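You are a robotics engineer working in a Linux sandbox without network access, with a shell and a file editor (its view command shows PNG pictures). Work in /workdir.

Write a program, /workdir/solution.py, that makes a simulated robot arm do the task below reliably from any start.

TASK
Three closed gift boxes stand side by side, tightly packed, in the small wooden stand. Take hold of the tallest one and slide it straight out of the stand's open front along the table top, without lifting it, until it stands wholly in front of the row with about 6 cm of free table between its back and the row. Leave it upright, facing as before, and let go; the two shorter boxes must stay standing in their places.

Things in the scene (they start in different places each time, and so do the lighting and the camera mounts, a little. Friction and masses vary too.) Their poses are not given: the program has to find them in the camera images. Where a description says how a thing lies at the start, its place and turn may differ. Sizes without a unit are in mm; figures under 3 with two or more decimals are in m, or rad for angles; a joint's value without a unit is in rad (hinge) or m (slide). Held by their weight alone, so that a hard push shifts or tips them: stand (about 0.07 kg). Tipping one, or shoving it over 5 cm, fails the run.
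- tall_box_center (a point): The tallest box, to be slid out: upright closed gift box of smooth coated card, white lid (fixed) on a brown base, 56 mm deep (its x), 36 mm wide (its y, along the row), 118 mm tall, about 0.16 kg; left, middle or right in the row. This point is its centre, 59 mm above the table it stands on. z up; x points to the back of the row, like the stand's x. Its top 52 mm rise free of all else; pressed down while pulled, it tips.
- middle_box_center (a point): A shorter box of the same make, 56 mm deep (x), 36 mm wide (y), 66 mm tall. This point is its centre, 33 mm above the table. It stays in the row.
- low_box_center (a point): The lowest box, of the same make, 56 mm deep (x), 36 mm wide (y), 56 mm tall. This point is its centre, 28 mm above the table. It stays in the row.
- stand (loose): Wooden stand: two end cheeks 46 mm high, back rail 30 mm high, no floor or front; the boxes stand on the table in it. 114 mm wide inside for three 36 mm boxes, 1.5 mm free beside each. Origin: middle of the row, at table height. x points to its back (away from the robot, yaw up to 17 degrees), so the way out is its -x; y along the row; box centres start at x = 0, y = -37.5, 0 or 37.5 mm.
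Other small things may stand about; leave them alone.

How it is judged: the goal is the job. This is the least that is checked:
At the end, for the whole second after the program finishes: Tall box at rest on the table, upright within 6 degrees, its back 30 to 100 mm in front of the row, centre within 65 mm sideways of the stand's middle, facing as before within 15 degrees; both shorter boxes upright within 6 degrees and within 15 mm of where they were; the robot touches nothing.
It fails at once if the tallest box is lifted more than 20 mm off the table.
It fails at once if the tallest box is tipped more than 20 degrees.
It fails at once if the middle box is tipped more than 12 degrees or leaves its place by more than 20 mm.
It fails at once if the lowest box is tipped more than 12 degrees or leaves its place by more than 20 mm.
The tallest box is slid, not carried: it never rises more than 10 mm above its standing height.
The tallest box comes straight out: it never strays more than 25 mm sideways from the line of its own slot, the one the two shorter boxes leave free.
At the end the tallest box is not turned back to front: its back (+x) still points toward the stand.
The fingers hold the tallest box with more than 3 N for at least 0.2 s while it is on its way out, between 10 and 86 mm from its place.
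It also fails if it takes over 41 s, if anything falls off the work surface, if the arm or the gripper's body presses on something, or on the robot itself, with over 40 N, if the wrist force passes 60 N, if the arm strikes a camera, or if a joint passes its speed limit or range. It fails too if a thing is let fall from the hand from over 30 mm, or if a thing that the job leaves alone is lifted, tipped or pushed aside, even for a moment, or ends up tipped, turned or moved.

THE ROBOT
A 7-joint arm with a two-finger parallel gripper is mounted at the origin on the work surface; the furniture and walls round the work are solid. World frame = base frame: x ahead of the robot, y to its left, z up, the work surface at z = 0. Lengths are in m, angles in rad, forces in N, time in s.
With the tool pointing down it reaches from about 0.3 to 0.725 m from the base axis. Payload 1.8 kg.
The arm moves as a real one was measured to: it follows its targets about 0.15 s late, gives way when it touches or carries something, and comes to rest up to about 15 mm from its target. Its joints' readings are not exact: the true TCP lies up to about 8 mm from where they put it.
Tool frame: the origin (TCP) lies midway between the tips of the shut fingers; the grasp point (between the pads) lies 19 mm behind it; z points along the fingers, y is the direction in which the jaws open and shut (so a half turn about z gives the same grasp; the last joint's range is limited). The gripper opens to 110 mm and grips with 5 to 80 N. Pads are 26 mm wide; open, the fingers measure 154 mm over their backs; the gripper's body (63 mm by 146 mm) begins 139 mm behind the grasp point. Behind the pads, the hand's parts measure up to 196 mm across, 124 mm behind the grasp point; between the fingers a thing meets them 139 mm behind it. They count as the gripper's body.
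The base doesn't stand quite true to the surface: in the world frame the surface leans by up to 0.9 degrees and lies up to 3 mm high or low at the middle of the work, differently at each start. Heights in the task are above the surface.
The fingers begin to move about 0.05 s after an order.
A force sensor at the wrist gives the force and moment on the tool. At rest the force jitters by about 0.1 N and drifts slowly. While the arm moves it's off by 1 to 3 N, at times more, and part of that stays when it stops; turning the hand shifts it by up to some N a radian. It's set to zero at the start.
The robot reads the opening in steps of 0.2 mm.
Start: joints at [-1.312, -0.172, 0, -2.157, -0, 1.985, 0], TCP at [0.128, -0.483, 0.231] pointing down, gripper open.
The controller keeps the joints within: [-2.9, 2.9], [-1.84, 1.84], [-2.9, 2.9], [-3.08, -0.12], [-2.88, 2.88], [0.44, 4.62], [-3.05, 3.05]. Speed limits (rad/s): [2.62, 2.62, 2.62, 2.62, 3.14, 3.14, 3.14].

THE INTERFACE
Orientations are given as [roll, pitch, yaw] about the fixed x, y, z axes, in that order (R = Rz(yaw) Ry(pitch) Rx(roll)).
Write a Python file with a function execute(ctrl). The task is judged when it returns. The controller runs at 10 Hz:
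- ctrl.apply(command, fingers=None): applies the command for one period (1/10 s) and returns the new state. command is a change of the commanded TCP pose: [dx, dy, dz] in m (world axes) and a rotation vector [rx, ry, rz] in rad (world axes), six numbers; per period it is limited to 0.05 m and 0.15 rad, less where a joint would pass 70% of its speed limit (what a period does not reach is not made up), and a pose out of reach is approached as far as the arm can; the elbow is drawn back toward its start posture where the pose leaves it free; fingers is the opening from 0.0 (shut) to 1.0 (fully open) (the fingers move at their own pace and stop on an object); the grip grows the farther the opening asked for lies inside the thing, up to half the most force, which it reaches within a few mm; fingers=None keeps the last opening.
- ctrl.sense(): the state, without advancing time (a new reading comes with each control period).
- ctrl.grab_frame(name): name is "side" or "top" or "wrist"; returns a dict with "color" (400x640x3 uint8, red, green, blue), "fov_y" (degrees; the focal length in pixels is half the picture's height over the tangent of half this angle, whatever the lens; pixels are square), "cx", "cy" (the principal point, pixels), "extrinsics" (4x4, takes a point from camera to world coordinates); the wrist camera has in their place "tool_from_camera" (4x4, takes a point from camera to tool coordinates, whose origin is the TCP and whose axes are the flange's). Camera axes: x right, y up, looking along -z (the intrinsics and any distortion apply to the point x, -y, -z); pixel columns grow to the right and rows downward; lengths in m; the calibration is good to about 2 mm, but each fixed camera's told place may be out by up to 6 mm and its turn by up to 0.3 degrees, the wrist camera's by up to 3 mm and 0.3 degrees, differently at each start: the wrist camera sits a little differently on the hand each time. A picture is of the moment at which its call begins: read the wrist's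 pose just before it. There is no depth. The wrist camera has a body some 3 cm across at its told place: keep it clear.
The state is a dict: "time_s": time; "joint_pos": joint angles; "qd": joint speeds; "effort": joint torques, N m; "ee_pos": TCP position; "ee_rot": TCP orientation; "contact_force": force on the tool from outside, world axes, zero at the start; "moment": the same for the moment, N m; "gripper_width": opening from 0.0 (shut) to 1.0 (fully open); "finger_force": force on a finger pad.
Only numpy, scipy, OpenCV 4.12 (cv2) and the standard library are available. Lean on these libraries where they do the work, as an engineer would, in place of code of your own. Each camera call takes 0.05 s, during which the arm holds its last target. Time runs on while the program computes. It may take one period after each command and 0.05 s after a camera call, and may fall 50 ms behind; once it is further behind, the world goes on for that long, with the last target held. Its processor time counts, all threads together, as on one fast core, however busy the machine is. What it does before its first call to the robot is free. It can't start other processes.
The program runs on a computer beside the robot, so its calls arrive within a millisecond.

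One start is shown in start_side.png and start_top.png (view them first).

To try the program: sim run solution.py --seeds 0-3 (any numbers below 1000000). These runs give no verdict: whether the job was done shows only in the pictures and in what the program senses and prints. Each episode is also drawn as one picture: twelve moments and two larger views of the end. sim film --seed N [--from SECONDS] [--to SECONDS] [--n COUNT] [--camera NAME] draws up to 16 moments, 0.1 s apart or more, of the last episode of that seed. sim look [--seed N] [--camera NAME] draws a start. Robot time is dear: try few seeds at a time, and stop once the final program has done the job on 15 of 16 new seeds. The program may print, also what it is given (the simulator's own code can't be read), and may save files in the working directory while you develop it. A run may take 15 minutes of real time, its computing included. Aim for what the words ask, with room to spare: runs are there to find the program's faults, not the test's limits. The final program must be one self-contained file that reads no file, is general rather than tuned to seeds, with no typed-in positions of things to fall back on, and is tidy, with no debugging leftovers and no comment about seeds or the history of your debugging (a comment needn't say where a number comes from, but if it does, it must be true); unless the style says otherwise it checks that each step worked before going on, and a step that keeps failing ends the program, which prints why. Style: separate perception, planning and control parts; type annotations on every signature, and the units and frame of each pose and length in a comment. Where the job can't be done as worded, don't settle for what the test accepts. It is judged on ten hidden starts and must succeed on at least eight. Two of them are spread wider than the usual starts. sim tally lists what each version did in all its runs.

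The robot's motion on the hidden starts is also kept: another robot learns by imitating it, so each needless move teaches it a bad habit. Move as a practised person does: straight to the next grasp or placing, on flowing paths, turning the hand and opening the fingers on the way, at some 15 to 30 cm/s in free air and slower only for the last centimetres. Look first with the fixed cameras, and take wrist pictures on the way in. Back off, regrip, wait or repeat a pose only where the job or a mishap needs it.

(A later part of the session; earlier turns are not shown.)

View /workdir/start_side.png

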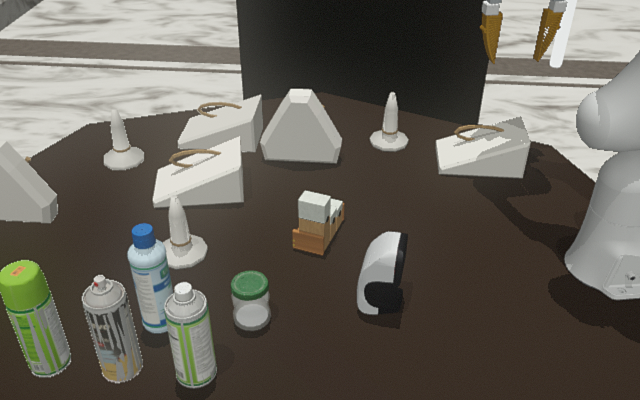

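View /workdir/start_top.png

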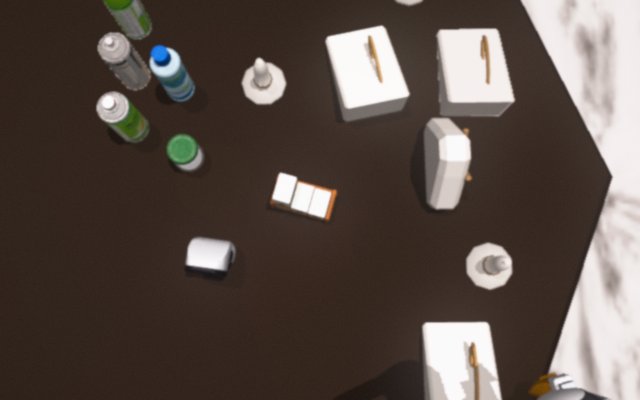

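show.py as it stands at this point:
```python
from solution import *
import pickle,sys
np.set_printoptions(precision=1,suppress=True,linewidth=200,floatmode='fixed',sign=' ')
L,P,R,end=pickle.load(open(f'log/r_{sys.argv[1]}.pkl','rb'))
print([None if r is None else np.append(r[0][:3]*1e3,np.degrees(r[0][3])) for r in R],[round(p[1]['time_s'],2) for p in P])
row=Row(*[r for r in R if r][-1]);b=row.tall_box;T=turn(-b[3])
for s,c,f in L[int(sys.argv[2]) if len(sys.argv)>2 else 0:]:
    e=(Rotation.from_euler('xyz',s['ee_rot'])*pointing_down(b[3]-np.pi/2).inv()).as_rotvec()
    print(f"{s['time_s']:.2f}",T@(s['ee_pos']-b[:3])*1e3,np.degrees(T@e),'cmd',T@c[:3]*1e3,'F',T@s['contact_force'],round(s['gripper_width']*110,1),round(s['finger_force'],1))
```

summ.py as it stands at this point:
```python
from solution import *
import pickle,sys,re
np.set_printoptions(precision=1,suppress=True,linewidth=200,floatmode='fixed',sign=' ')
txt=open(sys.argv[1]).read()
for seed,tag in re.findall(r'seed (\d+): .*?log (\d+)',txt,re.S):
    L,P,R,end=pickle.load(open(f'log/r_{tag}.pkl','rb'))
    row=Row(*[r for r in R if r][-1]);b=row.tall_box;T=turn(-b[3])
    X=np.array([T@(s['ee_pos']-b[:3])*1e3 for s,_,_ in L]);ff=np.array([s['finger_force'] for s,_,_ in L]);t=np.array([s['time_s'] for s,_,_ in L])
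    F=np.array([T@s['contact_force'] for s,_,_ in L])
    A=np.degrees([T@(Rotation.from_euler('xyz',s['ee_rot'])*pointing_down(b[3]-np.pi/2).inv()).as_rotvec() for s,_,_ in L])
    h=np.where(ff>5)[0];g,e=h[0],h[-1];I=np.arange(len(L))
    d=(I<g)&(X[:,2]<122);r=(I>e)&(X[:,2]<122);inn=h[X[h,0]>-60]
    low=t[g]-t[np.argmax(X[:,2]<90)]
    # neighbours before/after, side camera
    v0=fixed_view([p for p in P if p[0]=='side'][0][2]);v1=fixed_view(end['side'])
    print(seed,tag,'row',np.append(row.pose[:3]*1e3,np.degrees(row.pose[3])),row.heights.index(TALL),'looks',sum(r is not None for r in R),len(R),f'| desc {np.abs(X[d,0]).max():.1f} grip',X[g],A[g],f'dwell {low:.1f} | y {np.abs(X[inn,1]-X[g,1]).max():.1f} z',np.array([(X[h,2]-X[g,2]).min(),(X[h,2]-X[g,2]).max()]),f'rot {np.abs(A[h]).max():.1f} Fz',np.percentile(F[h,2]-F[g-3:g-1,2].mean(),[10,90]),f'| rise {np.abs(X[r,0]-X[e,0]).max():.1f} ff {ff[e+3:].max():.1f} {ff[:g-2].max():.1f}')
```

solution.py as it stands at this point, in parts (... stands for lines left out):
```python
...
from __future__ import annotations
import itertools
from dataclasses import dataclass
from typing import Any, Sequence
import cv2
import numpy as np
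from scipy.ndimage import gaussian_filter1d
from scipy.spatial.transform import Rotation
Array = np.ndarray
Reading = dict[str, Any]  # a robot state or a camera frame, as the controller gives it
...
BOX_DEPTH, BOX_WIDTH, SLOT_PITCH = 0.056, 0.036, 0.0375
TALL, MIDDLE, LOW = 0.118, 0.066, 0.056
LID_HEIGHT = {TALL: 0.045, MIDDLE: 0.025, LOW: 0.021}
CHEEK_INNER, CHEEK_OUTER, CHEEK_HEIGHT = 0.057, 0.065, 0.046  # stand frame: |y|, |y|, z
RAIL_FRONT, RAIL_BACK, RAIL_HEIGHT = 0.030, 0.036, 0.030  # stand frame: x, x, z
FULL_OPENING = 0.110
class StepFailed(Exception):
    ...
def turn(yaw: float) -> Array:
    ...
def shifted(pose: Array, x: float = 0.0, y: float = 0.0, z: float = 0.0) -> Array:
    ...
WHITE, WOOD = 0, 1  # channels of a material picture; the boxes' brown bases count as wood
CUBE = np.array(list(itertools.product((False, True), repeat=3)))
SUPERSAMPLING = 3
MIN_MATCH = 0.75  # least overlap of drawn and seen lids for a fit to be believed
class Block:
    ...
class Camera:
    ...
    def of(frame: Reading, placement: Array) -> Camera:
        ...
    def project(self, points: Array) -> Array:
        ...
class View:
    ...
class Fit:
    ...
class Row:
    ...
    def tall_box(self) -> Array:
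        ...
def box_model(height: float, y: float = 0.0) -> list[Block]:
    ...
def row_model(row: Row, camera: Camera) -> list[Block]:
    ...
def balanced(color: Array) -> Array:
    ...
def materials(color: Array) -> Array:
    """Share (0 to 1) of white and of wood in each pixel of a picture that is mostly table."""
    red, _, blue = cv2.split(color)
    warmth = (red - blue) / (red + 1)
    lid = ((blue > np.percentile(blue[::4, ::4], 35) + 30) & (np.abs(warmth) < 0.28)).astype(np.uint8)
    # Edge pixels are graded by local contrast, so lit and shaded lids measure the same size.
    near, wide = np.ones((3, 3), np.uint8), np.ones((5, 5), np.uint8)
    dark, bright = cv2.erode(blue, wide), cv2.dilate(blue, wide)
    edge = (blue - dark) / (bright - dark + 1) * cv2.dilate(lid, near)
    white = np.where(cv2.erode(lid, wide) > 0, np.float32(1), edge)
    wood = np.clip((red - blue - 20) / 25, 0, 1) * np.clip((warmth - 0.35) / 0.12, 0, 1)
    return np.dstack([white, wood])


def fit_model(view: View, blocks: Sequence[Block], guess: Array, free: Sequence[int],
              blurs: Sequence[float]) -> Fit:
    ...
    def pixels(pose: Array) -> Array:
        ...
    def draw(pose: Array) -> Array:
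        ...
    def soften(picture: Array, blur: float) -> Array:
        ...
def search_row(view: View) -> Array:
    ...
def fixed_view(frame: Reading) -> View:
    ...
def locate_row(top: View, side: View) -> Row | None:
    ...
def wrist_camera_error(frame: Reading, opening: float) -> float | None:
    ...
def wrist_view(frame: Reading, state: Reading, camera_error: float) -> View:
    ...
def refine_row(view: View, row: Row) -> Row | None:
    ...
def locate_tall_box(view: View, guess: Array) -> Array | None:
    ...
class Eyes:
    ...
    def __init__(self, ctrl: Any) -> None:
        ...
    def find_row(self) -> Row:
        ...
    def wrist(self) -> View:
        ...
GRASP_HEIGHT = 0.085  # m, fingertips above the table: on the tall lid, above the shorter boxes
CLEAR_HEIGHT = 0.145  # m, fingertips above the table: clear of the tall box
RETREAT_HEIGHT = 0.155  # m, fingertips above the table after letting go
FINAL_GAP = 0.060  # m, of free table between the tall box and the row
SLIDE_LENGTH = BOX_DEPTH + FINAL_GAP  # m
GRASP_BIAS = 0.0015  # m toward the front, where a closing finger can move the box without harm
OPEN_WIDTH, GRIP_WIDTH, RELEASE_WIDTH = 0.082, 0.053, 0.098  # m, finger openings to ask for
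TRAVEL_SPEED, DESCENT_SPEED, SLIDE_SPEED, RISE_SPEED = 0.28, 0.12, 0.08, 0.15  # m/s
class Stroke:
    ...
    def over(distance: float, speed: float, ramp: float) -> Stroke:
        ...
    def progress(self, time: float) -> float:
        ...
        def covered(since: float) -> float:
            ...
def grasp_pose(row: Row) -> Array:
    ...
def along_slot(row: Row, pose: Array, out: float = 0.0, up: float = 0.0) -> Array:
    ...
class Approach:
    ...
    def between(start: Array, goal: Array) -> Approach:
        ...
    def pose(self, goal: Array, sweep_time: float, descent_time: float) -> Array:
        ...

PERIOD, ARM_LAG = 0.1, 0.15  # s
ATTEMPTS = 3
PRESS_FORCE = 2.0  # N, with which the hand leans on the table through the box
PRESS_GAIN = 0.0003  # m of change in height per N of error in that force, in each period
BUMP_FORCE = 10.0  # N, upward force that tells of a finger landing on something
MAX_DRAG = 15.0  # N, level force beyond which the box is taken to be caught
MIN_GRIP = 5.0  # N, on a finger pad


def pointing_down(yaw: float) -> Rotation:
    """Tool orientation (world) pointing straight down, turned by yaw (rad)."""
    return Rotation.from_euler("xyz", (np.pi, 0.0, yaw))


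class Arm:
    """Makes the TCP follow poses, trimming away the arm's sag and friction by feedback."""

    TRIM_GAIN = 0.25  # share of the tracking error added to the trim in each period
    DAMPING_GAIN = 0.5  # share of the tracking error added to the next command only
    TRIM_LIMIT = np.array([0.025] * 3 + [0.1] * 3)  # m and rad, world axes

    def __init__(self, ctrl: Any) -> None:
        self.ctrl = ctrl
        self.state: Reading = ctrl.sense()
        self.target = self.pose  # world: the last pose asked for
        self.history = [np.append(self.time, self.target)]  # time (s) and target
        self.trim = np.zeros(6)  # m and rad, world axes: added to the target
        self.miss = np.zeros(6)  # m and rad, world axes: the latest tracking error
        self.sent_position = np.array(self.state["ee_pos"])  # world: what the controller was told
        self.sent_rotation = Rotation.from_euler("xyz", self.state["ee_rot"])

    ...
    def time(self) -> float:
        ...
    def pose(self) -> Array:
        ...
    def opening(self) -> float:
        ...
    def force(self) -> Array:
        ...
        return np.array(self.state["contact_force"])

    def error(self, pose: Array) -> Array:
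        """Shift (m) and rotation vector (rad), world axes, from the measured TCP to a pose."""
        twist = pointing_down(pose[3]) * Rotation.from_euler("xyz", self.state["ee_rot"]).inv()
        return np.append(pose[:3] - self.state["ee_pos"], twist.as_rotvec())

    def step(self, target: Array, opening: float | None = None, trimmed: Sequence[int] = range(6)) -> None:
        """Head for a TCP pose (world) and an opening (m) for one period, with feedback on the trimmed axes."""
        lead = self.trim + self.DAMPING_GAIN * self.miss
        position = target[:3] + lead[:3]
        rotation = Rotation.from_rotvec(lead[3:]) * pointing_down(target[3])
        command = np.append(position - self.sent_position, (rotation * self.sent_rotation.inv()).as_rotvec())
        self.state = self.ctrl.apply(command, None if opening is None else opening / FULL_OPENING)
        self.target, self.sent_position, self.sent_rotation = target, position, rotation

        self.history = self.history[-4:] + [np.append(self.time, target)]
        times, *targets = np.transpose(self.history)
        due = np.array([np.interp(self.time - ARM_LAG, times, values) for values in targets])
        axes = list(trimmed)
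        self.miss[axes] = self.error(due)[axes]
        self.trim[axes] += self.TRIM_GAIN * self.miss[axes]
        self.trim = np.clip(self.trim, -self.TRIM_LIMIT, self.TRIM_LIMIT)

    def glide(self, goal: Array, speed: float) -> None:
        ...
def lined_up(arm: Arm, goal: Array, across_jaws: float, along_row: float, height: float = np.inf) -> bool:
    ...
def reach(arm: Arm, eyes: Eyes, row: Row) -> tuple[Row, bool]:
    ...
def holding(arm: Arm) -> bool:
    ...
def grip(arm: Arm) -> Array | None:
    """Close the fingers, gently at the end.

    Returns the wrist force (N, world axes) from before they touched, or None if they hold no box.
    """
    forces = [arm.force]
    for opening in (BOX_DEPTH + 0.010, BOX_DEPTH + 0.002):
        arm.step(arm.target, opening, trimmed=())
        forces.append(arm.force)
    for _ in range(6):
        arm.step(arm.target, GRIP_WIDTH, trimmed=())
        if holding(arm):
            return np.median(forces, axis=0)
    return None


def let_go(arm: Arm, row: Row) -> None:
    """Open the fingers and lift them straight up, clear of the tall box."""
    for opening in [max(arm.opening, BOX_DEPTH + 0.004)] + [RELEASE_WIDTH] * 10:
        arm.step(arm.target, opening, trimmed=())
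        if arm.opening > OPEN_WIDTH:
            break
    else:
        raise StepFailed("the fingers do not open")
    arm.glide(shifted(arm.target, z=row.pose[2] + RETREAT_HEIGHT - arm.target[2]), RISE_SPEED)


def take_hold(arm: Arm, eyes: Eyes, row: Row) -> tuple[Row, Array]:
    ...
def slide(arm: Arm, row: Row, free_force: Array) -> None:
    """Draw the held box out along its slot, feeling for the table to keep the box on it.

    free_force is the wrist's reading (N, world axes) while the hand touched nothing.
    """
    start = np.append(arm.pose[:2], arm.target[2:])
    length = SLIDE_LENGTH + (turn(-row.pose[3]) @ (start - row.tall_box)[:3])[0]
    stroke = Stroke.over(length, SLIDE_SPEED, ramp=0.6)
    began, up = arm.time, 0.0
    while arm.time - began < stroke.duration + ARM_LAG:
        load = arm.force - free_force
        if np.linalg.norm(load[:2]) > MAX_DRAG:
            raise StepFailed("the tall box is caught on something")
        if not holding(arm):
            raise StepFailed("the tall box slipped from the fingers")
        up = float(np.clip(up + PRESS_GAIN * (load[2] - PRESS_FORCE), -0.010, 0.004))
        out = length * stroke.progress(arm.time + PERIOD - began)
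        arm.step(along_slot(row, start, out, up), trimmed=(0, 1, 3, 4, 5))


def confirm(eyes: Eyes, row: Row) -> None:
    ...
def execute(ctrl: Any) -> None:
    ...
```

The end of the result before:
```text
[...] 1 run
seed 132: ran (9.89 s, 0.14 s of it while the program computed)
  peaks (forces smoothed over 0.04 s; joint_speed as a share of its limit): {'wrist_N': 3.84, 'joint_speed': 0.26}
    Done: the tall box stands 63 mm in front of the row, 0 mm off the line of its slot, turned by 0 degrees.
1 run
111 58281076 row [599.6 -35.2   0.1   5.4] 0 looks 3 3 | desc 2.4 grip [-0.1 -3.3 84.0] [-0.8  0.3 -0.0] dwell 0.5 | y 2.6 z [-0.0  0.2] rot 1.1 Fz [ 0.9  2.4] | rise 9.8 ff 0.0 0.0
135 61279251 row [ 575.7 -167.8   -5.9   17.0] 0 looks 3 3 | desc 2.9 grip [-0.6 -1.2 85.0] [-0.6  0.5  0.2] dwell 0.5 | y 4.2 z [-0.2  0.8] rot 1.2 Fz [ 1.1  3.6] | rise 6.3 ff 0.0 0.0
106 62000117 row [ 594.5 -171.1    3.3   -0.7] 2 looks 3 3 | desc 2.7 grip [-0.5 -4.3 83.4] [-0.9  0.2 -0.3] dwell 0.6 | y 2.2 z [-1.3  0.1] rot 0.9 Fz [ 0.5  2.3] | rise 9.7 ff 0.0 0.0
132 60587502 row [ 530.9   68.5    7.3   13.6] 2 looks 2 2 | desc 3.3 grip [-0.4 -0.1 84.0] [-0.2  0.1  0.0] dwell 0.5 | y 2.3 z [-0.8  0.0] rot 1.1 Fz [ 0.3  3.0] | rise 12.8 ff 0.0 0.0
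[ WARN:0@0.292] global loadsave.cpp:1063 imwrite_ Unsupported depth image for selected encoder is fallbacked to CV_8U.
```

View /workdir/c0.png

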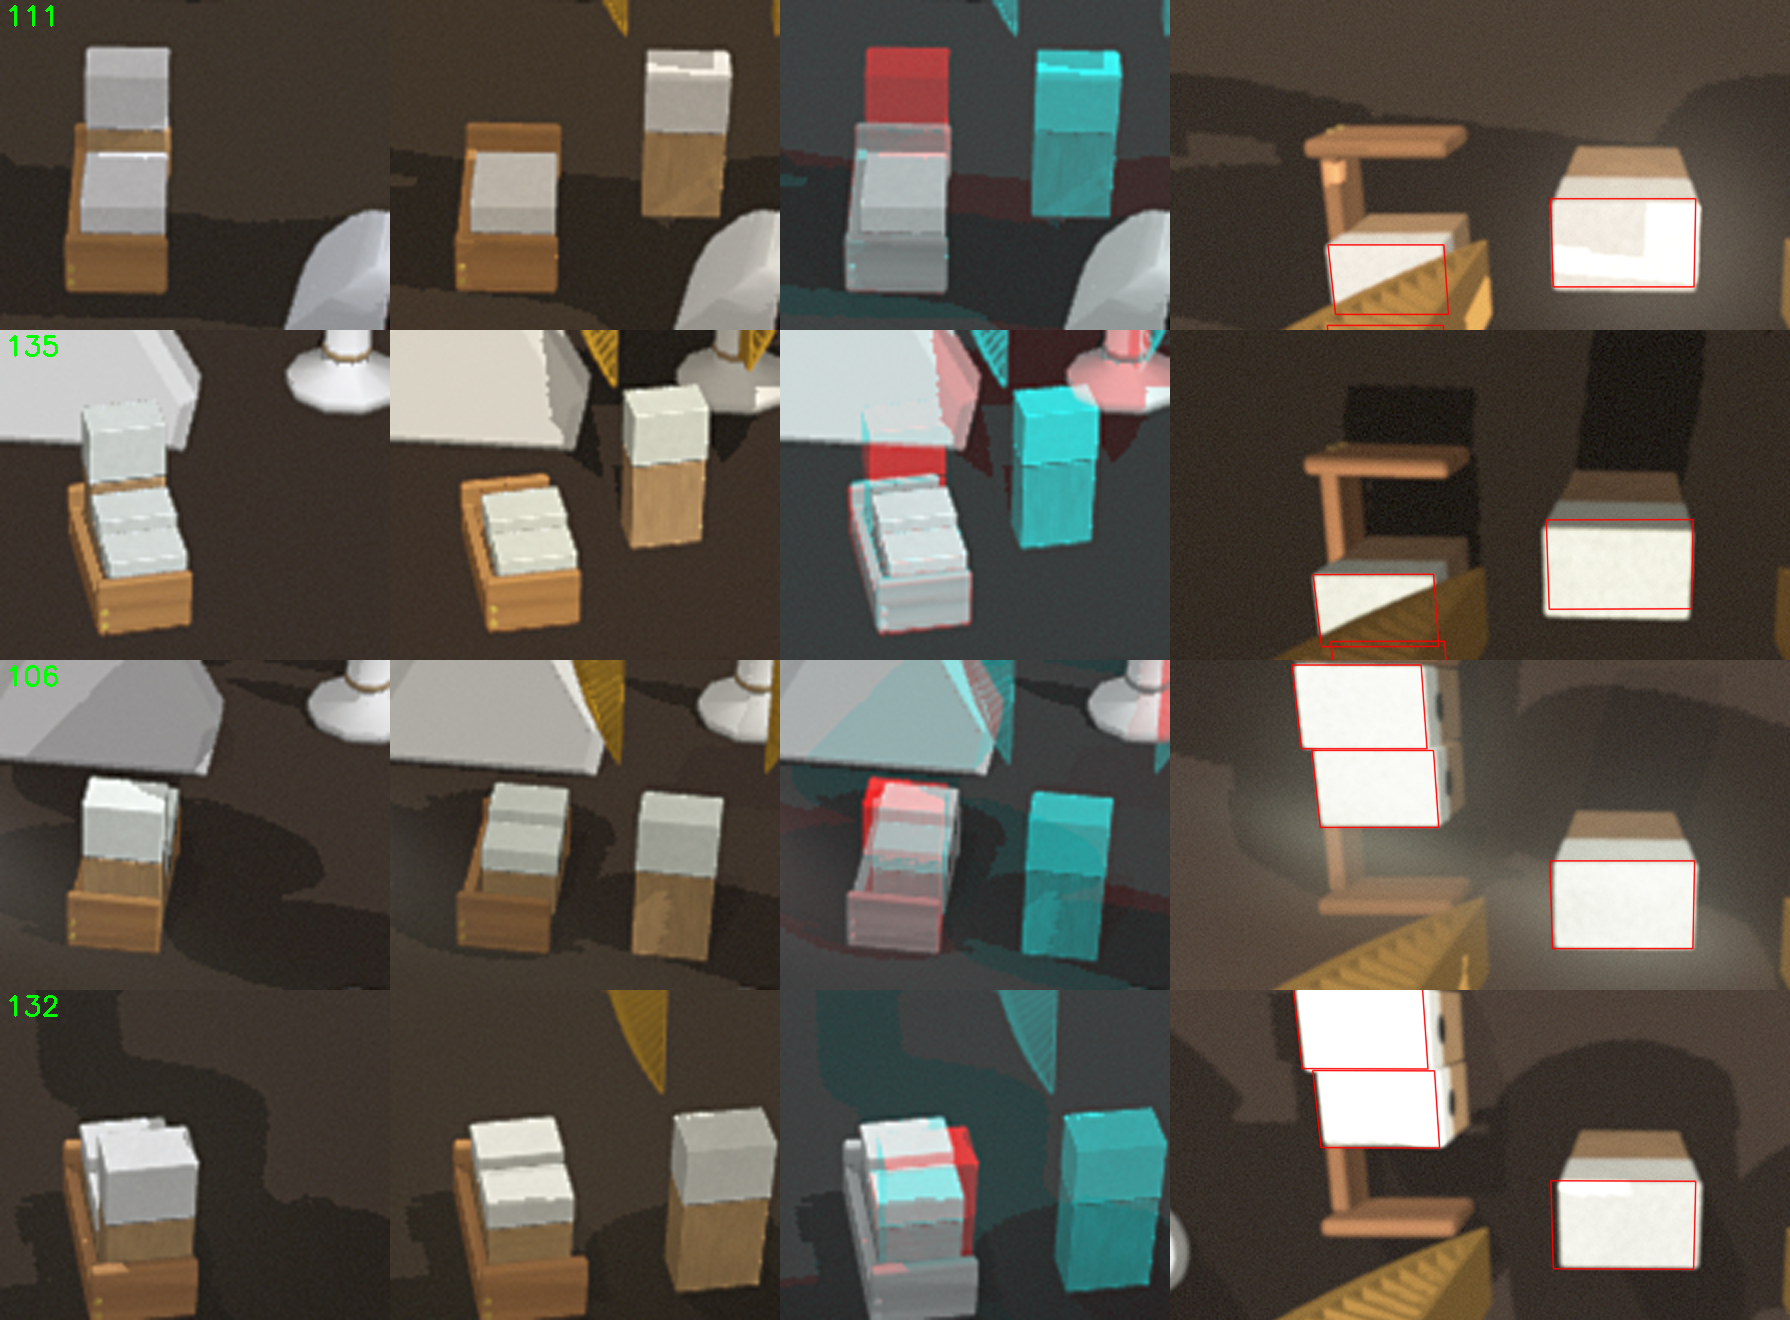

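```bash
cd /workdir; python3 show.py 61279251 22 | head -42; python3 show.py 62000117 30 | head -30; cat > gl.py <<'E'
from solution import *
import pickle
rows=[]
for tag in (58281076,62000117,61279251):
    L,P,R,end=pickle.load(open(f'log/r_{tag}.pkl','rb'));row=Row(*R[-1]);r=[]
    for _,s,fr in P[2:5]:
        v=wrist_view(fr,s,0);ft=fit_model(v,row_model(row,v.camera),row.pose,(0,1,2,3),(6,5,3,1.5,1));print(tag,ft.pose.round(4),round(ft.match,3))
        u=v.camera.project(shifted(row.pose,z=.07)[:3]).astype(int);c=v.color[max(u[1]-95,0):,u[0]-65:u[0]+65][:190];m=materials(c)
        r+=[c[...,::-1],np.dstack([m[...,0],m[...,0],m[...,1]])*255]
    rows.append(np.hstack(r))
cv2.imwrite('m.png',cv2.resize(np.clip(np.vstack(rows),0,255).astype(np.uint8),None,fx=2,fy=2))
E
python3 gl.py
```

View /workdir/m.png

```text
[array([ 576.0, -169.8,   -7.8,   16.7]), array([ 575.9, -169.7,   -5.0,   17.0]), array([ 575.7, -167.8,   -5.9,   17.0])] [0.0, 0.05, 2.44, 2.79, 3.14, 7.79]
2.59 [-32.3  -4.9 210.5] [-0.0 -0.5  0.3] cmd [ 15.3   1.4 -11.8] F [ 1.1  1.7 -0.4] 82.1 0.0
2.69 [-21.8  -4.0 201.4] [ 0.4 -0.2  0.1] cmd [ 13.4   3.1 -18.4] F [ 0.5  0.2 -0.3] 82.1 0.0
2.79 [-13.9  -1.5 189.0] [ 0.9  0.5 -0.1] cmd [  2.0  -0.1 -11.8] F [ 0.0  0.4  0.0] 82.1 0.0
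2.94 [ -5.8   3.5 166.0] [ 1.5  1.3 -0.2] cmd [  2.5  -1.2 -12.2] F [ 0.7  0.6 -0.6] 82.1 0.0
3.04 [ -3.1   1.6 156.9] [ 1.4  1.3 -0.2] cmd [  0.6  -3.7 -17.5] F [ 0.4  0.5  0.2] 82.1 0.0
3.14 [ -1.0  -3.4 147.5] [ 0.9  0.8 -0.4] cmd [ -1.0  -0.0 -10.5] F [ 0.3 -0.7  0.4] 82.1 0.0
3.29 [ -2.4  -6.1 127.5] [ 0.5  0.4 -0.5] cmd [ -1.0   3.8 -13.3] F [ 0.1 -0.5 -1.8] 82.1 0.0
3.39 [ -2.9  -4.1 118.0] [ 0.5  0.3 -0.4] cmd [  0.9   2.8 -14.4] F [-0.0 -0.0  0.4] 82.1 0.0
3.49 [ -2.9  -0.2 107.7] [ 0.4  0.3 -0.1] cmd [ 0.7  0.2 -5.6] F [-0.3  0.1  0.2] 82.1 0.0
3.59 [-2.4  2.9 97.2] [ 0.4  0.4  0.1] cmd [ 0.4 -1.7 -4.7] F [-0.1  2.6 -0.9] 82.1 0.0
3.69 [-1.6  2.4 90.5] [ 0.2  0.3  0.1] cmd [-0.0 -2.1 -2.5] F [-0.7  1.6 -1.2] 82.1 0.0
3.79 [-1.6 -1.1 87.5] [ 0.0  0.2 -0.1] cmd [-0.4 -0.2 -0.5] F [ 0.8 -0.1 -0.6] 82.1 0.0
3.89 [-2.5 -4.2 86.6] [-0.2  0.2 -0.3] cmd [ 0.0  2.1 -0.6] F [-0.2 -0.1 -0.2] 82.1 0.0
3.99 [-2.7 -4.7 86.3] [-0.4  0.2 -0.3] cmd [ 0.7  2.6 -0.8] F [-0.0 -0.2  0.0] 82.1 0.0
4.09 [-1.7 -3.1 85.9] [-0.4  0.3 -0.1] cmd [ 0.4  1.5 -0.6] F [ 0.5 -0.7 -0.8] 74.0 0.0
4.19 [-1.0 -1.3 85.4] [-0.5  0.4  0.2] cmd [ 0.0  0.0  0.0] F [ 0.2  0.4 -0.3] 62.2 0.0
4.29 [-0.6 -1.2 85.0] [-0.6  0.5  0.2] cmd [ 0.0  0.0  0.0] F [ 0.6 -0.2 -0.7] 55.4 6.4
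4.39 [-0.5 -1.5 84.8] [-0.7  0.5  0.2] cmd [ 0.7 -1.2 -0.7] F [ 0.0  1.0  3.7] 53.9 37.3
4.49 [-0.5 -1.7 84.8] [-0.7  0.5  0.1] cmd [-2.5 -1.2  0.6] F [ 0.4  1.8  4.0] 53.9 39.1
4.59 [-0.8 -2.2 84.9] [-0.6  0.4 -0.3] cmd [-2.9  0.0  0.7] F [ 1.4  1.9  2.9] 53.9 39.2
4.69 [-1.5 -3.5 85.0] [-0.3  0.2 -1.0] cmd [-5.2  0.2  0.4] F [ 1.4  1.7  1.8] 53.9 39.4
4.79 [-3.3 -4.9 85.1] [-0.1  0.0 -1.2] cmd [-7.9  1.2  0.0] F [ 2.5  1.3  2.7] 53.9 39.4
4.89 [-6.6 -5.4 85.2] [-0.0 -0.1 -1.0] cmd [-10.0   1.6   0.3] F [ 3.5  1.0  2.1] 53.9 39.5
4.99 [-13.6  -5.1  85.2] [-0.1 -0.1 -0.6] cmd [-11.0   1.3   0.1] F [ 2.1  1.0  3.3] 53.9 39.5
5.09 [-24.7  -4.7  85.2] [-0.2  0.2 -0.3] cmd [-9.9  0.8  0.5] F [ 2.6  0.8  2.0] 53.9 39.5
5.19 [-37.5  -4.3  85.1] [-0.3  0.5 -0.2] cmd [-7.4  0.7  0.1] F [ 1.3  0.3  0.8] 53.9 39.5
5.29 [-48.6  -3.6  85.2] [-0.2  0.6 -0.2] cmd [-5.4  0.6 -0.3] F [-0.2  0.8  0.7] 53.9 39.5
5.39 [-56.3  -2.5  85.2] [-0.2  0.4 -0.2] cmd [-5.4  0.2 -0.3] F [ 1.3  0.3  1.0] 53.9 39.5
5.49 [-61.4  -1.7  85.4] [-0.2  0.1 -0.1] cmd [-7.3 -0.2 -0.2] F [ 2.7  0.5  1.9] 53.9 39.5
5.59 [-66.6  -1.4  85.5] [-0.2 -0.1 -0.1] cmd [-9.2 -0.3  0.0] F [ 2.6 -0.0  2.9] 53.9 39.5
5.69 [-73.8  -1.6  85.5] [-0.1 -0.1 -0.1] cmd [-9.9 -0.1  0.3] F [ 1.4  1.1  3.1] 53.9 39.5
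5.79 [-83.2  -2.1  85.5] [-0.0  0.0 -0.1] cmd [-9.1  0.2  0.4] F [ 1.3  0.6  2.3] 53.9 39.5
5.89 [-93.6  -2.4  85.6] [ 0.0  0.2 -0.1] cmd [-7.0  0.5  0.2] F [ 1.2 -0.2  1.9] 53.9 39.5
5.99 [-102.8   -2.0   85.6] [ 0.1  0.3 -0.1] cmd [-4.4  0.5  0.1] F [ 1.4 -0.0  2.0] 53.9 39.5
6.09 [-109.5   -1.0   85.7] [ 0.0  0.2 -0.0] cmd [-2.4  0.0  0.1] F [-0.0 -0.5  1.1] 53.9 39.5
6.19 [-113.5    0.1   85.7] [-0.0  0.1  0.0] cmd [-1.2 -0.6 -0.2] F [ 0.3  0.0  0.7] 53.9 39.5
6.29 [-115.5    0.7   85.8] [-0.1  0.0  0.0] cmd [-0.5 -0.9 -0.3] F [ 0.4  0.1  0.6] 53.9 39.5
6.39 [-116.2    0.5   85.8] [-0.1 -0.1  0.0] cmd [-0.2 -0.7 -0.4] F [ 1.0  0.4  1.5] 53.9 39.5
6.49 [-116.3    0.4   85.8] [-0.0 -0.1 -0.0] cmd [-0.1 -0.4 -0.1] F [ 1.2  0.6  2.0] 53.9 39.5
6.59 [-116.6    0.2   85.8] [ 0.0 -0.2 -0.0] cmd [ 0.0 -0.3  0.0] F [ 0.9  0.5 -0.0] 57.7 0.0
6.69 [-117.7   -0.1   85.4] [ 0.0 -0.1 -0.1] cmd [ 0.0  0.0  0.0] F [ 0.3  0.1 -0.0] 68.8 0.0
[array([ 593.6, -173.3,    1.2,   -0.8]), array([ 594.2, -172.6,    6.1,   -1.1]), array([ 594.5, -171.1,    3.3,   -0.7])] [0.0, 0.05, 2.53, 2.88, 3.23, 7.98]
3.48 [ -0.9  -3.1 126.7] [ 0.3  0.5 -0.5] cmd [  0.7   2.0 -17.6] F [ 1.5 -0.0  0.6] 82.1 0.0
3.58 [ -1.8  -0.3 114.9] [ 0.1  0.3 -0.4] cmd [ 0.3  0.0 -8.3] F [ 0.1  0.6  1.2] 82.1 0.0
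3.68 [ -2.7   1.8 100.3] [ 0.1  0.3 -0.2] cmd [ 0.5 -1.2 -5.8] F [-0.1  0.8 -1.8] 82.1 0.0
3.78 [-2.2  1.1 90.1] [ 0.1  0.2 -0.2] cmd [ 0.8 -1.4 -1.7] F [-0.7  0.7 -1.0] 82.1 0.0
3.88 [-0.8 -1.7 85.8] [ 0.0  0.1 -0.5] cmd [-0.1  0.1  0.9] F [ 0.9 -0.2 -0.8] 82.1 0.0
3.98 [ 0.0 -3.9 85.4] [-0.2 -0.1 -0.6] cmd [-0.9  1.9 -0.1] F [ 0.2 -0.2  0.0] 82.1 0.0
4.08 [ 0.4 -3.3 85.1] [-0.3 -0.1 -0.5] cmd [-0.8  2.1 -1.0] F [-0.3 -0.4 -0.4] 82.1 0.0
4.18 [ 0.7 -1.4 84.6] [-0.5  0.0 -0.2] cmd [-0.7  0.5 -0.5] F [-0.1 -0.4 -0.1] 82.1 0.0
4.28 [ 0.6 -0.6 84.2] [-0.6  0.1 -0.1] cmd [-0.6 -0.6  0.1] F [ 0.1  0.1  0.3] 74.0 0.0
4.38 [ 0.1 -2.1 83.7] [-0.8  0.2 -0.2] cmd [ 0.0  0.0  0.0] F [ 0.4  0.4  0.4] 62.2 0.0
4.48 [-0.5 -4.3 83.4] [-0.9  0.2 -0.3] cmd [ 0.0  0.0  0.0] F [-0.1  0.1  1.3] 55.4 6.6
4.58 [-0.5 -4.7 83.5] [-0.9  0.2 -0.5] cmd [ 0.8 -4.2 -0.3] F [ 0.2  0.2  0.1] 53.9 37.9
4.68 [-0.6 -5.4 83.5] [-0.9  0.2 -0.7] cmd [-0.9  2.8 -0.7] F [ 0.1  0.6  0.5] 53.9 39.5
4.78 [-0.6 -5.7 83.4] [-0.7  0.2 -0.8] cmd [-2.9  0.1 -0.5] F [-0.1  0.1  0.7] 53.9 39.4
4.88 [-0.8 -6.0 83.4] [-0.5  0.1 -0.7] cmd [-5.2 -0.6 -0.5] F [ 0.7  0.6  1.1] 53.9 39.5
4.98 [-1.4 -6.4 83.4] [-0.2 -0.0 -0.5] cmd [-8.4  0.6 -0.4] F [ 2.0  0.3  2.2] 53.9 39.4
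5.08 [-4.5 -6.5 83.3] [-0.1 -0.2 -0.3] cmd [-11.0   0.8  -0.0] F [ 3.4 -0.0  2.1] 53.9 39.5
5.18 [-12.5  -6.2  83.2] [-0.1 -0.1 -0.2] cmd [-11.6   0.6  -0.1] F [ 2.3  0.1  1.9] 53.9 39.5
5.28 [-24.3  -5.9  83.0] [-0.2  0.2 -0.1] cmd [-9.7  0.4 -0.1] F [ 1.9  0.5  2.6] 53.9 39.7
5.38 [-36.5  -5.5  82.9] [-0.2  0.4 -0.1] cmd [-7.1  0.2  0.1] F [ 0.3  0.1  1.2] 53.9 39.7
5.48 [-47.2  -5.2  82.8] [-0.2  0.4 -0.1] cmd [-5.9  0.1 -0.3] F [-0.1  0.2 -0.3] 53.9 39.7
5.58 [-55.3  -5.1  82.7] [-0.2  0.2 -0.1] cmd [-6.0  0.1 -0.8] F [ 0.0  0.2  1.0] 53.9 39.7
5.68 [-61.3  -5.0  82.6] [-0.1  0.0 -0.1] cmd [-7.2  0.1 -0.4] F [ 1.2  0.3  2.0] 53.9 39.5
5.78 [-66.9  -4.9  82.6] [-0.1 -0.1 -0.1] cmd [-8.8  0.2 -0.1] F [ 1.4 -0.2  2.9] 53.9 39.5
5.88 [-73.8  -4.8  82.5] [-0.1 -0.1 -0.0] cmd [-9.6  0.1  0.2] F [ 1.2  0.2  2.4] 53.9 39.5
5.98 [-82.6  -4.8  82.4] [-0.0  0.0 -0.0] cmd [-9.2  0.1  0.0] F [ 2.0 -0.1  1.7] 53.9 39.5
6.08 [-92.3  -4.8  82.2] [-0.0  0.2 -0.0] cmd [-7.5  0.1 -0.2] F [ 0.9 -0.4  1.3] 53.9 39.5
6.18 [-101.6   -4.9   82.1] [-0.0  0.2 -0.0] cmd [-5.0  0.2 -0.3] F [ 1.5 -0.0  1.8] 53.9 39.5
6.28 [-109.2   -4.7   82.1] [-0.1  0.1 -0.0] cmd [-2.7  0.2 -0.1] F [ 0.5 -0.5  1.4] 53.9 39.5
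58281076 [ 0.5992 -0.0372 -0.0035  0.0893] 0.946
58281076 [ 0.5991 -0.0369  0.0007  0.0955] 0.962
58281076 [ 5.99e-01 -3.52e-02  1.00e-04  9.43e-02] 0.963
62000117 [ 0.5939 -0.1733  0.0011 -0.0147] 0.901
62000117 [ 0.5941 -0.1725  0.0047 -0.0151] 0.951
62000117 [ 0.5942 -0.171   0.0032 -0.0127] 0.957
61279251 [ 0.5774 -0.1694 -0.0077  0.2925] 0.95
61279251 [ 0.577  -0.1693 -0.0051  0.2967] 0.954
61279251 [ 0.5767 -0.1675 -0.0059  0.2961] 0.957
```

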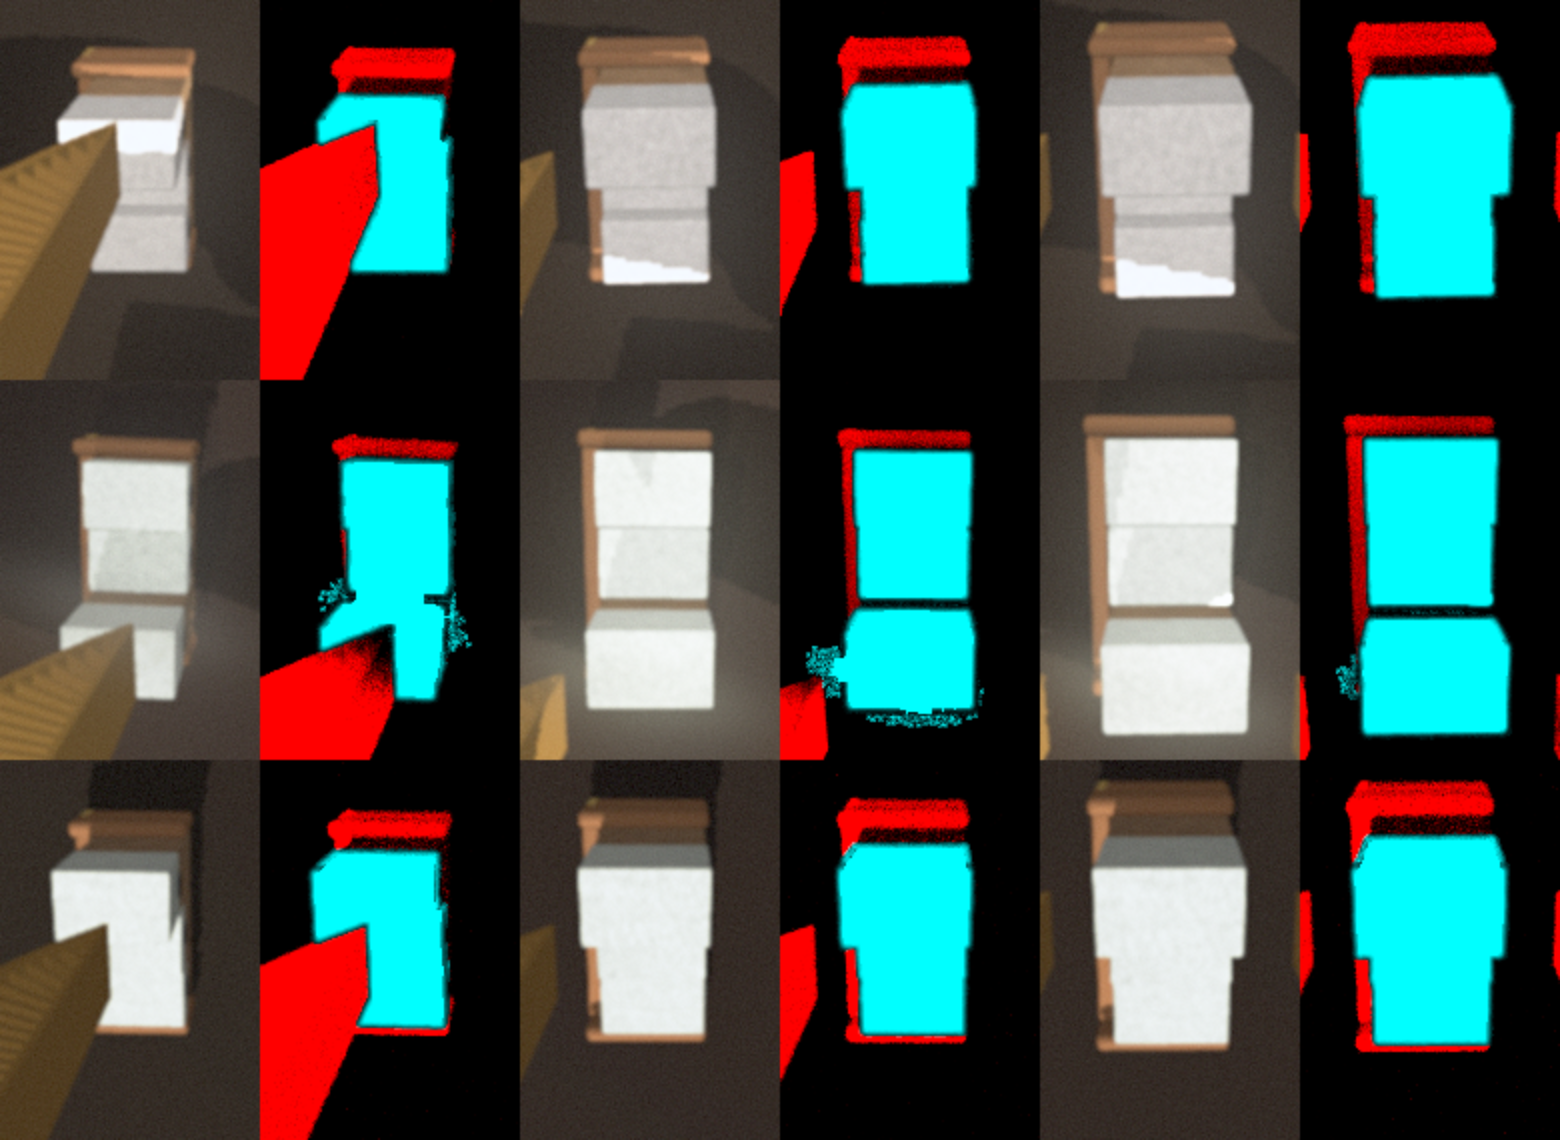

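```bash
cd /workdir; python3 - <<'E'
s=open('solution.py').read()
def rep(a,b):
    global s
    assert a in s,a
    s=s.replace(a,b)
rep('''    lid = ((blue > np.percentile(blue[::4, ::4], 35) + 30) & (np.abs(warmth) < 0.28)).astype(np.uint8)
''','''    table, brightest = np.percentile(blue[::4, ::4], (35, 98))
    pale = blue > table + max(30, 0.25 * (brightest - table))
    lid = (pale & (np.abs(warmth) < 0.28)).astype(np.uint8)
''')
rep('TRIM_GAIN = 0.25 ','TRIM_GAIN = 0.22 ');rep('DAMPING_GAIN = 0.5','DAMPING_GAIN = 0.15')
s=s.replace('DAMPING_GAIN','DIRECT_GAIN')
rep('''        self.sent_position = np''','''        self.accepted = np.zeros(6)  # m and rad, world axes: an error that feedback leaves alone
        self.sent_position = np''')
rep('self.error(due)[axes]','(self.error(due) - self.accepted)[axes]')
rep('''    start = np.append(arm.pose[:2], arm.target[2:])
    length = SLIDE_LENGTH + (turn(-row.pose[3]) @ (start - row.tall_box)[:3])[0]
''','''    # The pads square the box up along the slot but not across it: righting the hand's
    # sideways shift or roll now would press the box against its neighbours.
    back, sideways, _ = turn(row.pose[3]).T
    shift, twist = np.split(arm.error(arm.target), 2)
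    arm.accepted = np.append(sideways * (sideways @ shift), back * (back @ twist))

    start, length = arm.target, SLIDE_LENGTH - GRASP_BIAS
''')
rep('trimmed=(0, 1, 3, 4, 5)','trimmed=ALL_BUT_HEIGHT')
rep('''        arm.step(arm.target, opening, trimmed=())
        forces''','''        arm.step(arm.target, opening, trimmed=ALL_BUT_HEIGHT)
        forces''')
rep('''MIN_GRIP = 5.0  # N, on a finger pad
''','''MIN_GRIP = 5.0  # N, on a finger pad
ALL_AXES, ALL_BUT_HEIGHT = (0, 1, 2, 3, 4, 5), (0, 1, 3, 4, 5)  # of x, y, z and the turns about them
''')
rep('Sequence[int] = range(6)','Sequence[int] = ALL_AXES')
open('solution.py','w').write(s)
E
python3 st.py | head -6; cat solution.py wrap.txt > dev.py; for s in 111 135 106 2; do sim run dev.py --seeds $s; done > o.txt; grep -v -e drawn -e printed -e log o.txt; python3 summ.py o.txt;python3 show.py 61279251 22 | head -42
```

```text
[ 0.482 -0.216  0.    -0.345  0.873] [0.648 0.117 0.    0.275 0.93 ]
[0.55, 0.55, 0.55] 8 0.8514559864997864
[1.4, 1.4, 1.4] 8 0.9002694487571716
[1.1, 1, 0.85] 8 0.8559122681617737
[1.15, 1, 0.75] 8 0.8559451103210449
[0.88, 1, 1.12] 8 0.8614928722381592
seed 111: ran (9.57 s, 0.12 s of it while the program computed)
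  peaks (forces smoothed over 0.04 s; joint_speed as a share of its limit): {'wrist_N': 4.56, 'joint_speed': 0.24}
    Done: the tall box stands 63 mm in front of the row, 2 mm off the line of its slot, turned by 1 degrees.
1 run
seed 135: ran (9.24 s, 0.14 s of it while the program computed)
  peaks (forces smoothed over 0.04 s; joint_speed as a share of its limit): {'wrist_N': 4.2, 'joint_speed': 0.21}
    Done: the tall box stands 61 mm in front of the row, 2 mm off the line of its slot, turned by 1 degrees.
1 run
seed 106: ran (9.43 s, 0.13 s of it while the program computed)
  peaks (forces smoothed over 0.04 s; joint_speed as a share of its limit): {'wrist_N': 3.48, 'joint_speed': 0.25}
    Done: the tall box stands 62 mm in front of the row, 0 mm off the line of its slot, turned by 0 degrees.
1 run
seed 2: ran (10.45 s, 0.15 s of it while the program computed)
  peaks (forces smoothed over 0.04 s; joint_speed as a share of its limit): {'wrist_N': 2.55, 'joint_speed': 0.29}
    Done: the tall box stands 65 mm in front of the row, 1 mm off the line of its slot, turned by 0 degrees.
1 run
111 58281076 row [599.6 -36.6  -0.4   5.4] 0 looks 2 2 | desc 1.2 grip [-0.7 -4.2 85.4] [-1.0  0.0 -0.1] dwell 0.5 | y 0.4 z [-0.3  0.0] rot 1.2 Fz [ 0.7  3.6] | rise 11.0 ff 0.0 0.0
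135 61279251 row [ 575.7 -167.4   -6.4   16.9] 0 looks 3 3 | desc 1.9 grip [-1.0 -4.2 85.4] [-0.9  0.3  0.0] dwell 0.5 | y 2.6 z [-0.2  0.8] rot 1.2 Fz [ 1.4  3.2] | rise 6.4 ff 0.0 0.0
106 62000117 row [ 594.2 -171.1    3.1   -0.7] 2 looks 3 3 | desc 1.7 grip [-0.4 -4.2 84.7] [-1.0  0.1 -0.0] dwell 0.6 | y 0.8 z [-1.4  0.0] rot 1.1 Fz [ 1.2  2.5] | rise 10.7 ff 0.0 0.0
2 59102518 row [607.3  -4.5   1.5 -13.6] 2 looks 3 3 | desc 1.9 grip [  0.8   0.3  84.8] [-0.1 -0.1 -0.2] dwell 1.1 | y 1.6 z [-0.6  0.0] rot 0.4 Fz [ 0.8  2.2] | rise 10.7 ff 0.0 0.0
[array([ 576.2, -168.9,   -9.5,   17.0]), array([ 575.8, -169.4,   -5.9,   17.0]), array([ 575.7, -167.4,   -6.4,   16.9])] [0.0, 0.05, 2.44, 2.79, 3.14, 7.79]
2.59 [-30.9  -3.4 209.8] [ 0.2 -0.5  0.5] cmd [ 14.8   1.1 -11.2] F [ 1.3  1.9 -0.6] 82.1 0.0
2.69 [-20.6  -2.6 201.5] [ 0.4 -0.1  0.4] cmd [ 11.6   1.6 -18.4] F [ 0.7  0.5 -0.2] 82.1 0.0
2.79 [-13.3  -1.8 189.9] [ 0.8  0.4  0.2] cmd [  2.1  -0.2 -12.7] F [ 0.0  0.6  0.4] 82.1 0.0
2.94 [ -5.1  -0.1 166.0] [ 1.2  0.9  0.0] cmd [  1.4  -0.3 -12.3] F [ 0.7  0.3 -0.4] 82.1 0.0
3.04 [ -3.0  -1.5 155.7] [ 1.3  1.0 -0.0] cmd [  0.6  -0.6 -17.9] F [ 0.1  0.3 -0.2] 82.1 0.0
3.14 [ -1.3  -4.2 146.1] [ 1.1  0.8 -0.1] cmd [ -0.1   0.1 -10.6] F [ 0.0 -0.7  0.3] 82.1 0.0
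3.29 [ -0.9  -4.6 126.7] [ 0.9  0.7 -0.1] cmd [ -0.2   1.9 -11.5] F [ 0.3 -0.2 -1.9] 82.1 0.0
3.39 [ -0.5  -3.5 117.8] [ 0.8  0.6 -0.1] cmd [ -0.2   1.1 -13.9] F [ 0.2  0.2  0.4] 82.1 0.0
3.49 [ -0.6  -2.0 108.3] [ 0.5  0.4 -0.1] cmd [-0.3  0.7 -6.3] F [-0.1  0.0  0.4] 82.1 0.0
3.59 [-1.4 -0.4 97.8] [ 0.3  0.4 -0.1] cmd [-0.2  0.3 -4.9] F [-0.2  2.2 -0.7] 82.1 0.0
3.69 [-1.8 -0.1 90.4] [ 0.2  0.3 -0.1] cmd [ 0.1 -0.1 -2.8] F [-0.9  1.3 -1.3] 82.1 0.0
3.79 [-1.8 -1.0 87.1] [-0.0  0.2 -0.1] cmd [ 0.1 -0.0 -0.8] F [ 0.5  0.0 -0.7] 82.1 0.0
3.89 [-1.7 -2.3 86.3] [-0.3  0.2 -0.1] cmd [ 0.1  0.4 -0.2] F [-0.1  0.2 -0.3] 82.1 0.0
3.99 [-1.5 -3.0 86.0] [-0.4  0.2 -0.1] cmd [ 0.0  0.7 -0.2] F [ 0.1  0.3 -0.1] 82.1 0.0
4.09 [-1.6 -3.4 85.7] [-0.6  0.3 -0.1] cmd [-0.0  0.8 -0.3] F [ 0.2 -0.1 -0.5] 74.0 0.0
4.19 [-1.9 -3.6 85.4] [-0.7  0.4 -0.0] cmd [ 0.0  0.8  0.0] F [ 0.1  0.2 -0.1] 62.2 0.0
4.29 [-1.0 -4.2 85.4] [-0.9  0.3  0.0] cmd [ 0.1  0.8  0.0] F [ 0.9 -0.1 -0.0] 55.4 6.4
4.39 [-1.0 -4.1 85.2] [-0.9  0.3 -0.0] cmd [-0.2 -0.0 -0.6] F [ 0.0  0.2  3.0] 53.9 36.9
4.49 [-1.0 -4.2 85.2] [-0.9  0.3 -0.2] cmd [-1.5 -0.6  0.3] F [ 0.4  0.8  3.1] 53.9 38.6
4.59 [-1.1 -4.4 85.3] [-0.9  0.3 -0.3] cmd [-3.1  0.0  0.4] F [ 0.8  0.9  2.7] 53.9 38.7
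4.69 [-1.3 -4.7 85.3] [-0.8  0.2 -0.6] cmd [-5.4  0.1  0.2] F [ 1.5  1.2  2.5] 53.9 38.8
4.79 [-2.5 -5.1 85.4] [-0.8  0.0 -1.0] cmd [-7.7  0.2  0.2] F [ 2.8  0.9  2.8] 53.9 38.9
4.89 [-7.0 -6.1 85.5] [-0.9 -0.1 -1.2] cmd [-9.5  0.3  0.3] F [ 3.3  0.5  1.9] 53.9 38.9
4.99 [-15.1  -6.8  85.5] [-0.9 -0.1 -1.1] cmd [-9.8  0.6  0.0] F [ 1.8  0.7  3.0] 53.9 38.9
5.09 [-25.4  -6.7  85.5] [-0.8  0.1 -0.9] cmd [-9.3  0.7  0.4] F [ 2.5  0.8  2.0] 53.9 38.9
5.19 [-36.3  -6.3  85.5] [-0.9  0.3 -0.7] cmd [-8.6  0.5  0.0] F [ 1.7  0.3  1.2] 53.9 38.9
5.29 [-46.6  -5.9  85.6] [-0.9  0.4 -0.5] cmd [-7.8  0.4 -0.2] F [ 0.4  0.9  1.3] 53.9 38.9
5.39 [-55.6  -5.2  85.6] [-1.0  0.4 -0.3] cmd [-7.4  0.3 -0.2] F [ 1.8  0.4  1.5] 53.9 38.9
5.49 [-63.3  -4.5  85.7] [-1.0  0.3 -0.2] cmd [-7.4  0.1 -0.1] F [ 3.0  0.4  2.2] 53.9 38.9
5.59 [-70.5  -4.1  85.8] [-1.0  0.2 -0.1] cmd [-7.7 -0.0  0.1] F [ 2.4 -0.3  2.9] 53.9 38.9
5.69 [-77.8  -3.9  85.8] [-0.9  0.1 -0.0] cmd [-7.9 -0.1  0.3] F [ 1.1  0.9  2.9] 53.9 38.9
5.79 [-85.7  -3.9  85.9] [-0.9  0.0 -0.0] cmd [-8.0 -0.1  0.3] F [ 1.2  0.5  2.2] 53.9 38.9
5.89 [-94.0  -4.1  86.0] [-0.8  0.1 -0.0] cmd [-7.2 -0.0  0.1] F [ 1.4 -0.1  1.9] 53.9 38.9
5.99 [-102.0   -4.1   86.0] [-0.8  0.1 -0.0] cmd [-5.5 -0.0  0.0] F [ 1.8  0.1  2.2] 53.9 38.9
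6.09 [-109.0   -3.8   86.1] [-0.8  0.1  0.0] cmd [-3.3 -0.0  0.1] F [ 0.4 -0.5  1.5] 53.9 38.9
6.19 [-114.1   -3.3   86.1] [-0.8  0.1  0.0] cmd [-1.3 -0.1 -0.1] F [ 0.4 -0.1  1.1] 53.9 38.9
6.29 [-116.9   -2.8   86.1] [-0.9  0.1  0.0] cmd [ 0.1 -0.3 -0.2] F [ 0.3 -0.1  0.8] 53.9 38.9
6.39 [-117.7   -2.6   86.2] [-0.9 -0.0  0.1] cmd [ 0.5 -0.4 -0.3] F [ 0.8 -0.0  1.3] 53.9 38.9
6.49 [-117.7   -2.6   86.2] [-0.9 -0.0  0.1] cmd [ 0.4 -0.4 -0.2] F [ 0.7 -0.1  1.4] 53.9 38.9
6.59 [-117.8   -2.7   86.1] [-0.9 -0.0  0.0] cmd [ 0.3 -0.3  0.0] F [ 0.8 -0.1  0.2] 57.7 0.0
6.69 [-118.6   -2.6   85.6] [-0.9  0.0  0.0] cmd [ 0.0  0.0  0.0] F [ 0.3  0.1 -0.1] 68.8 0.0
```

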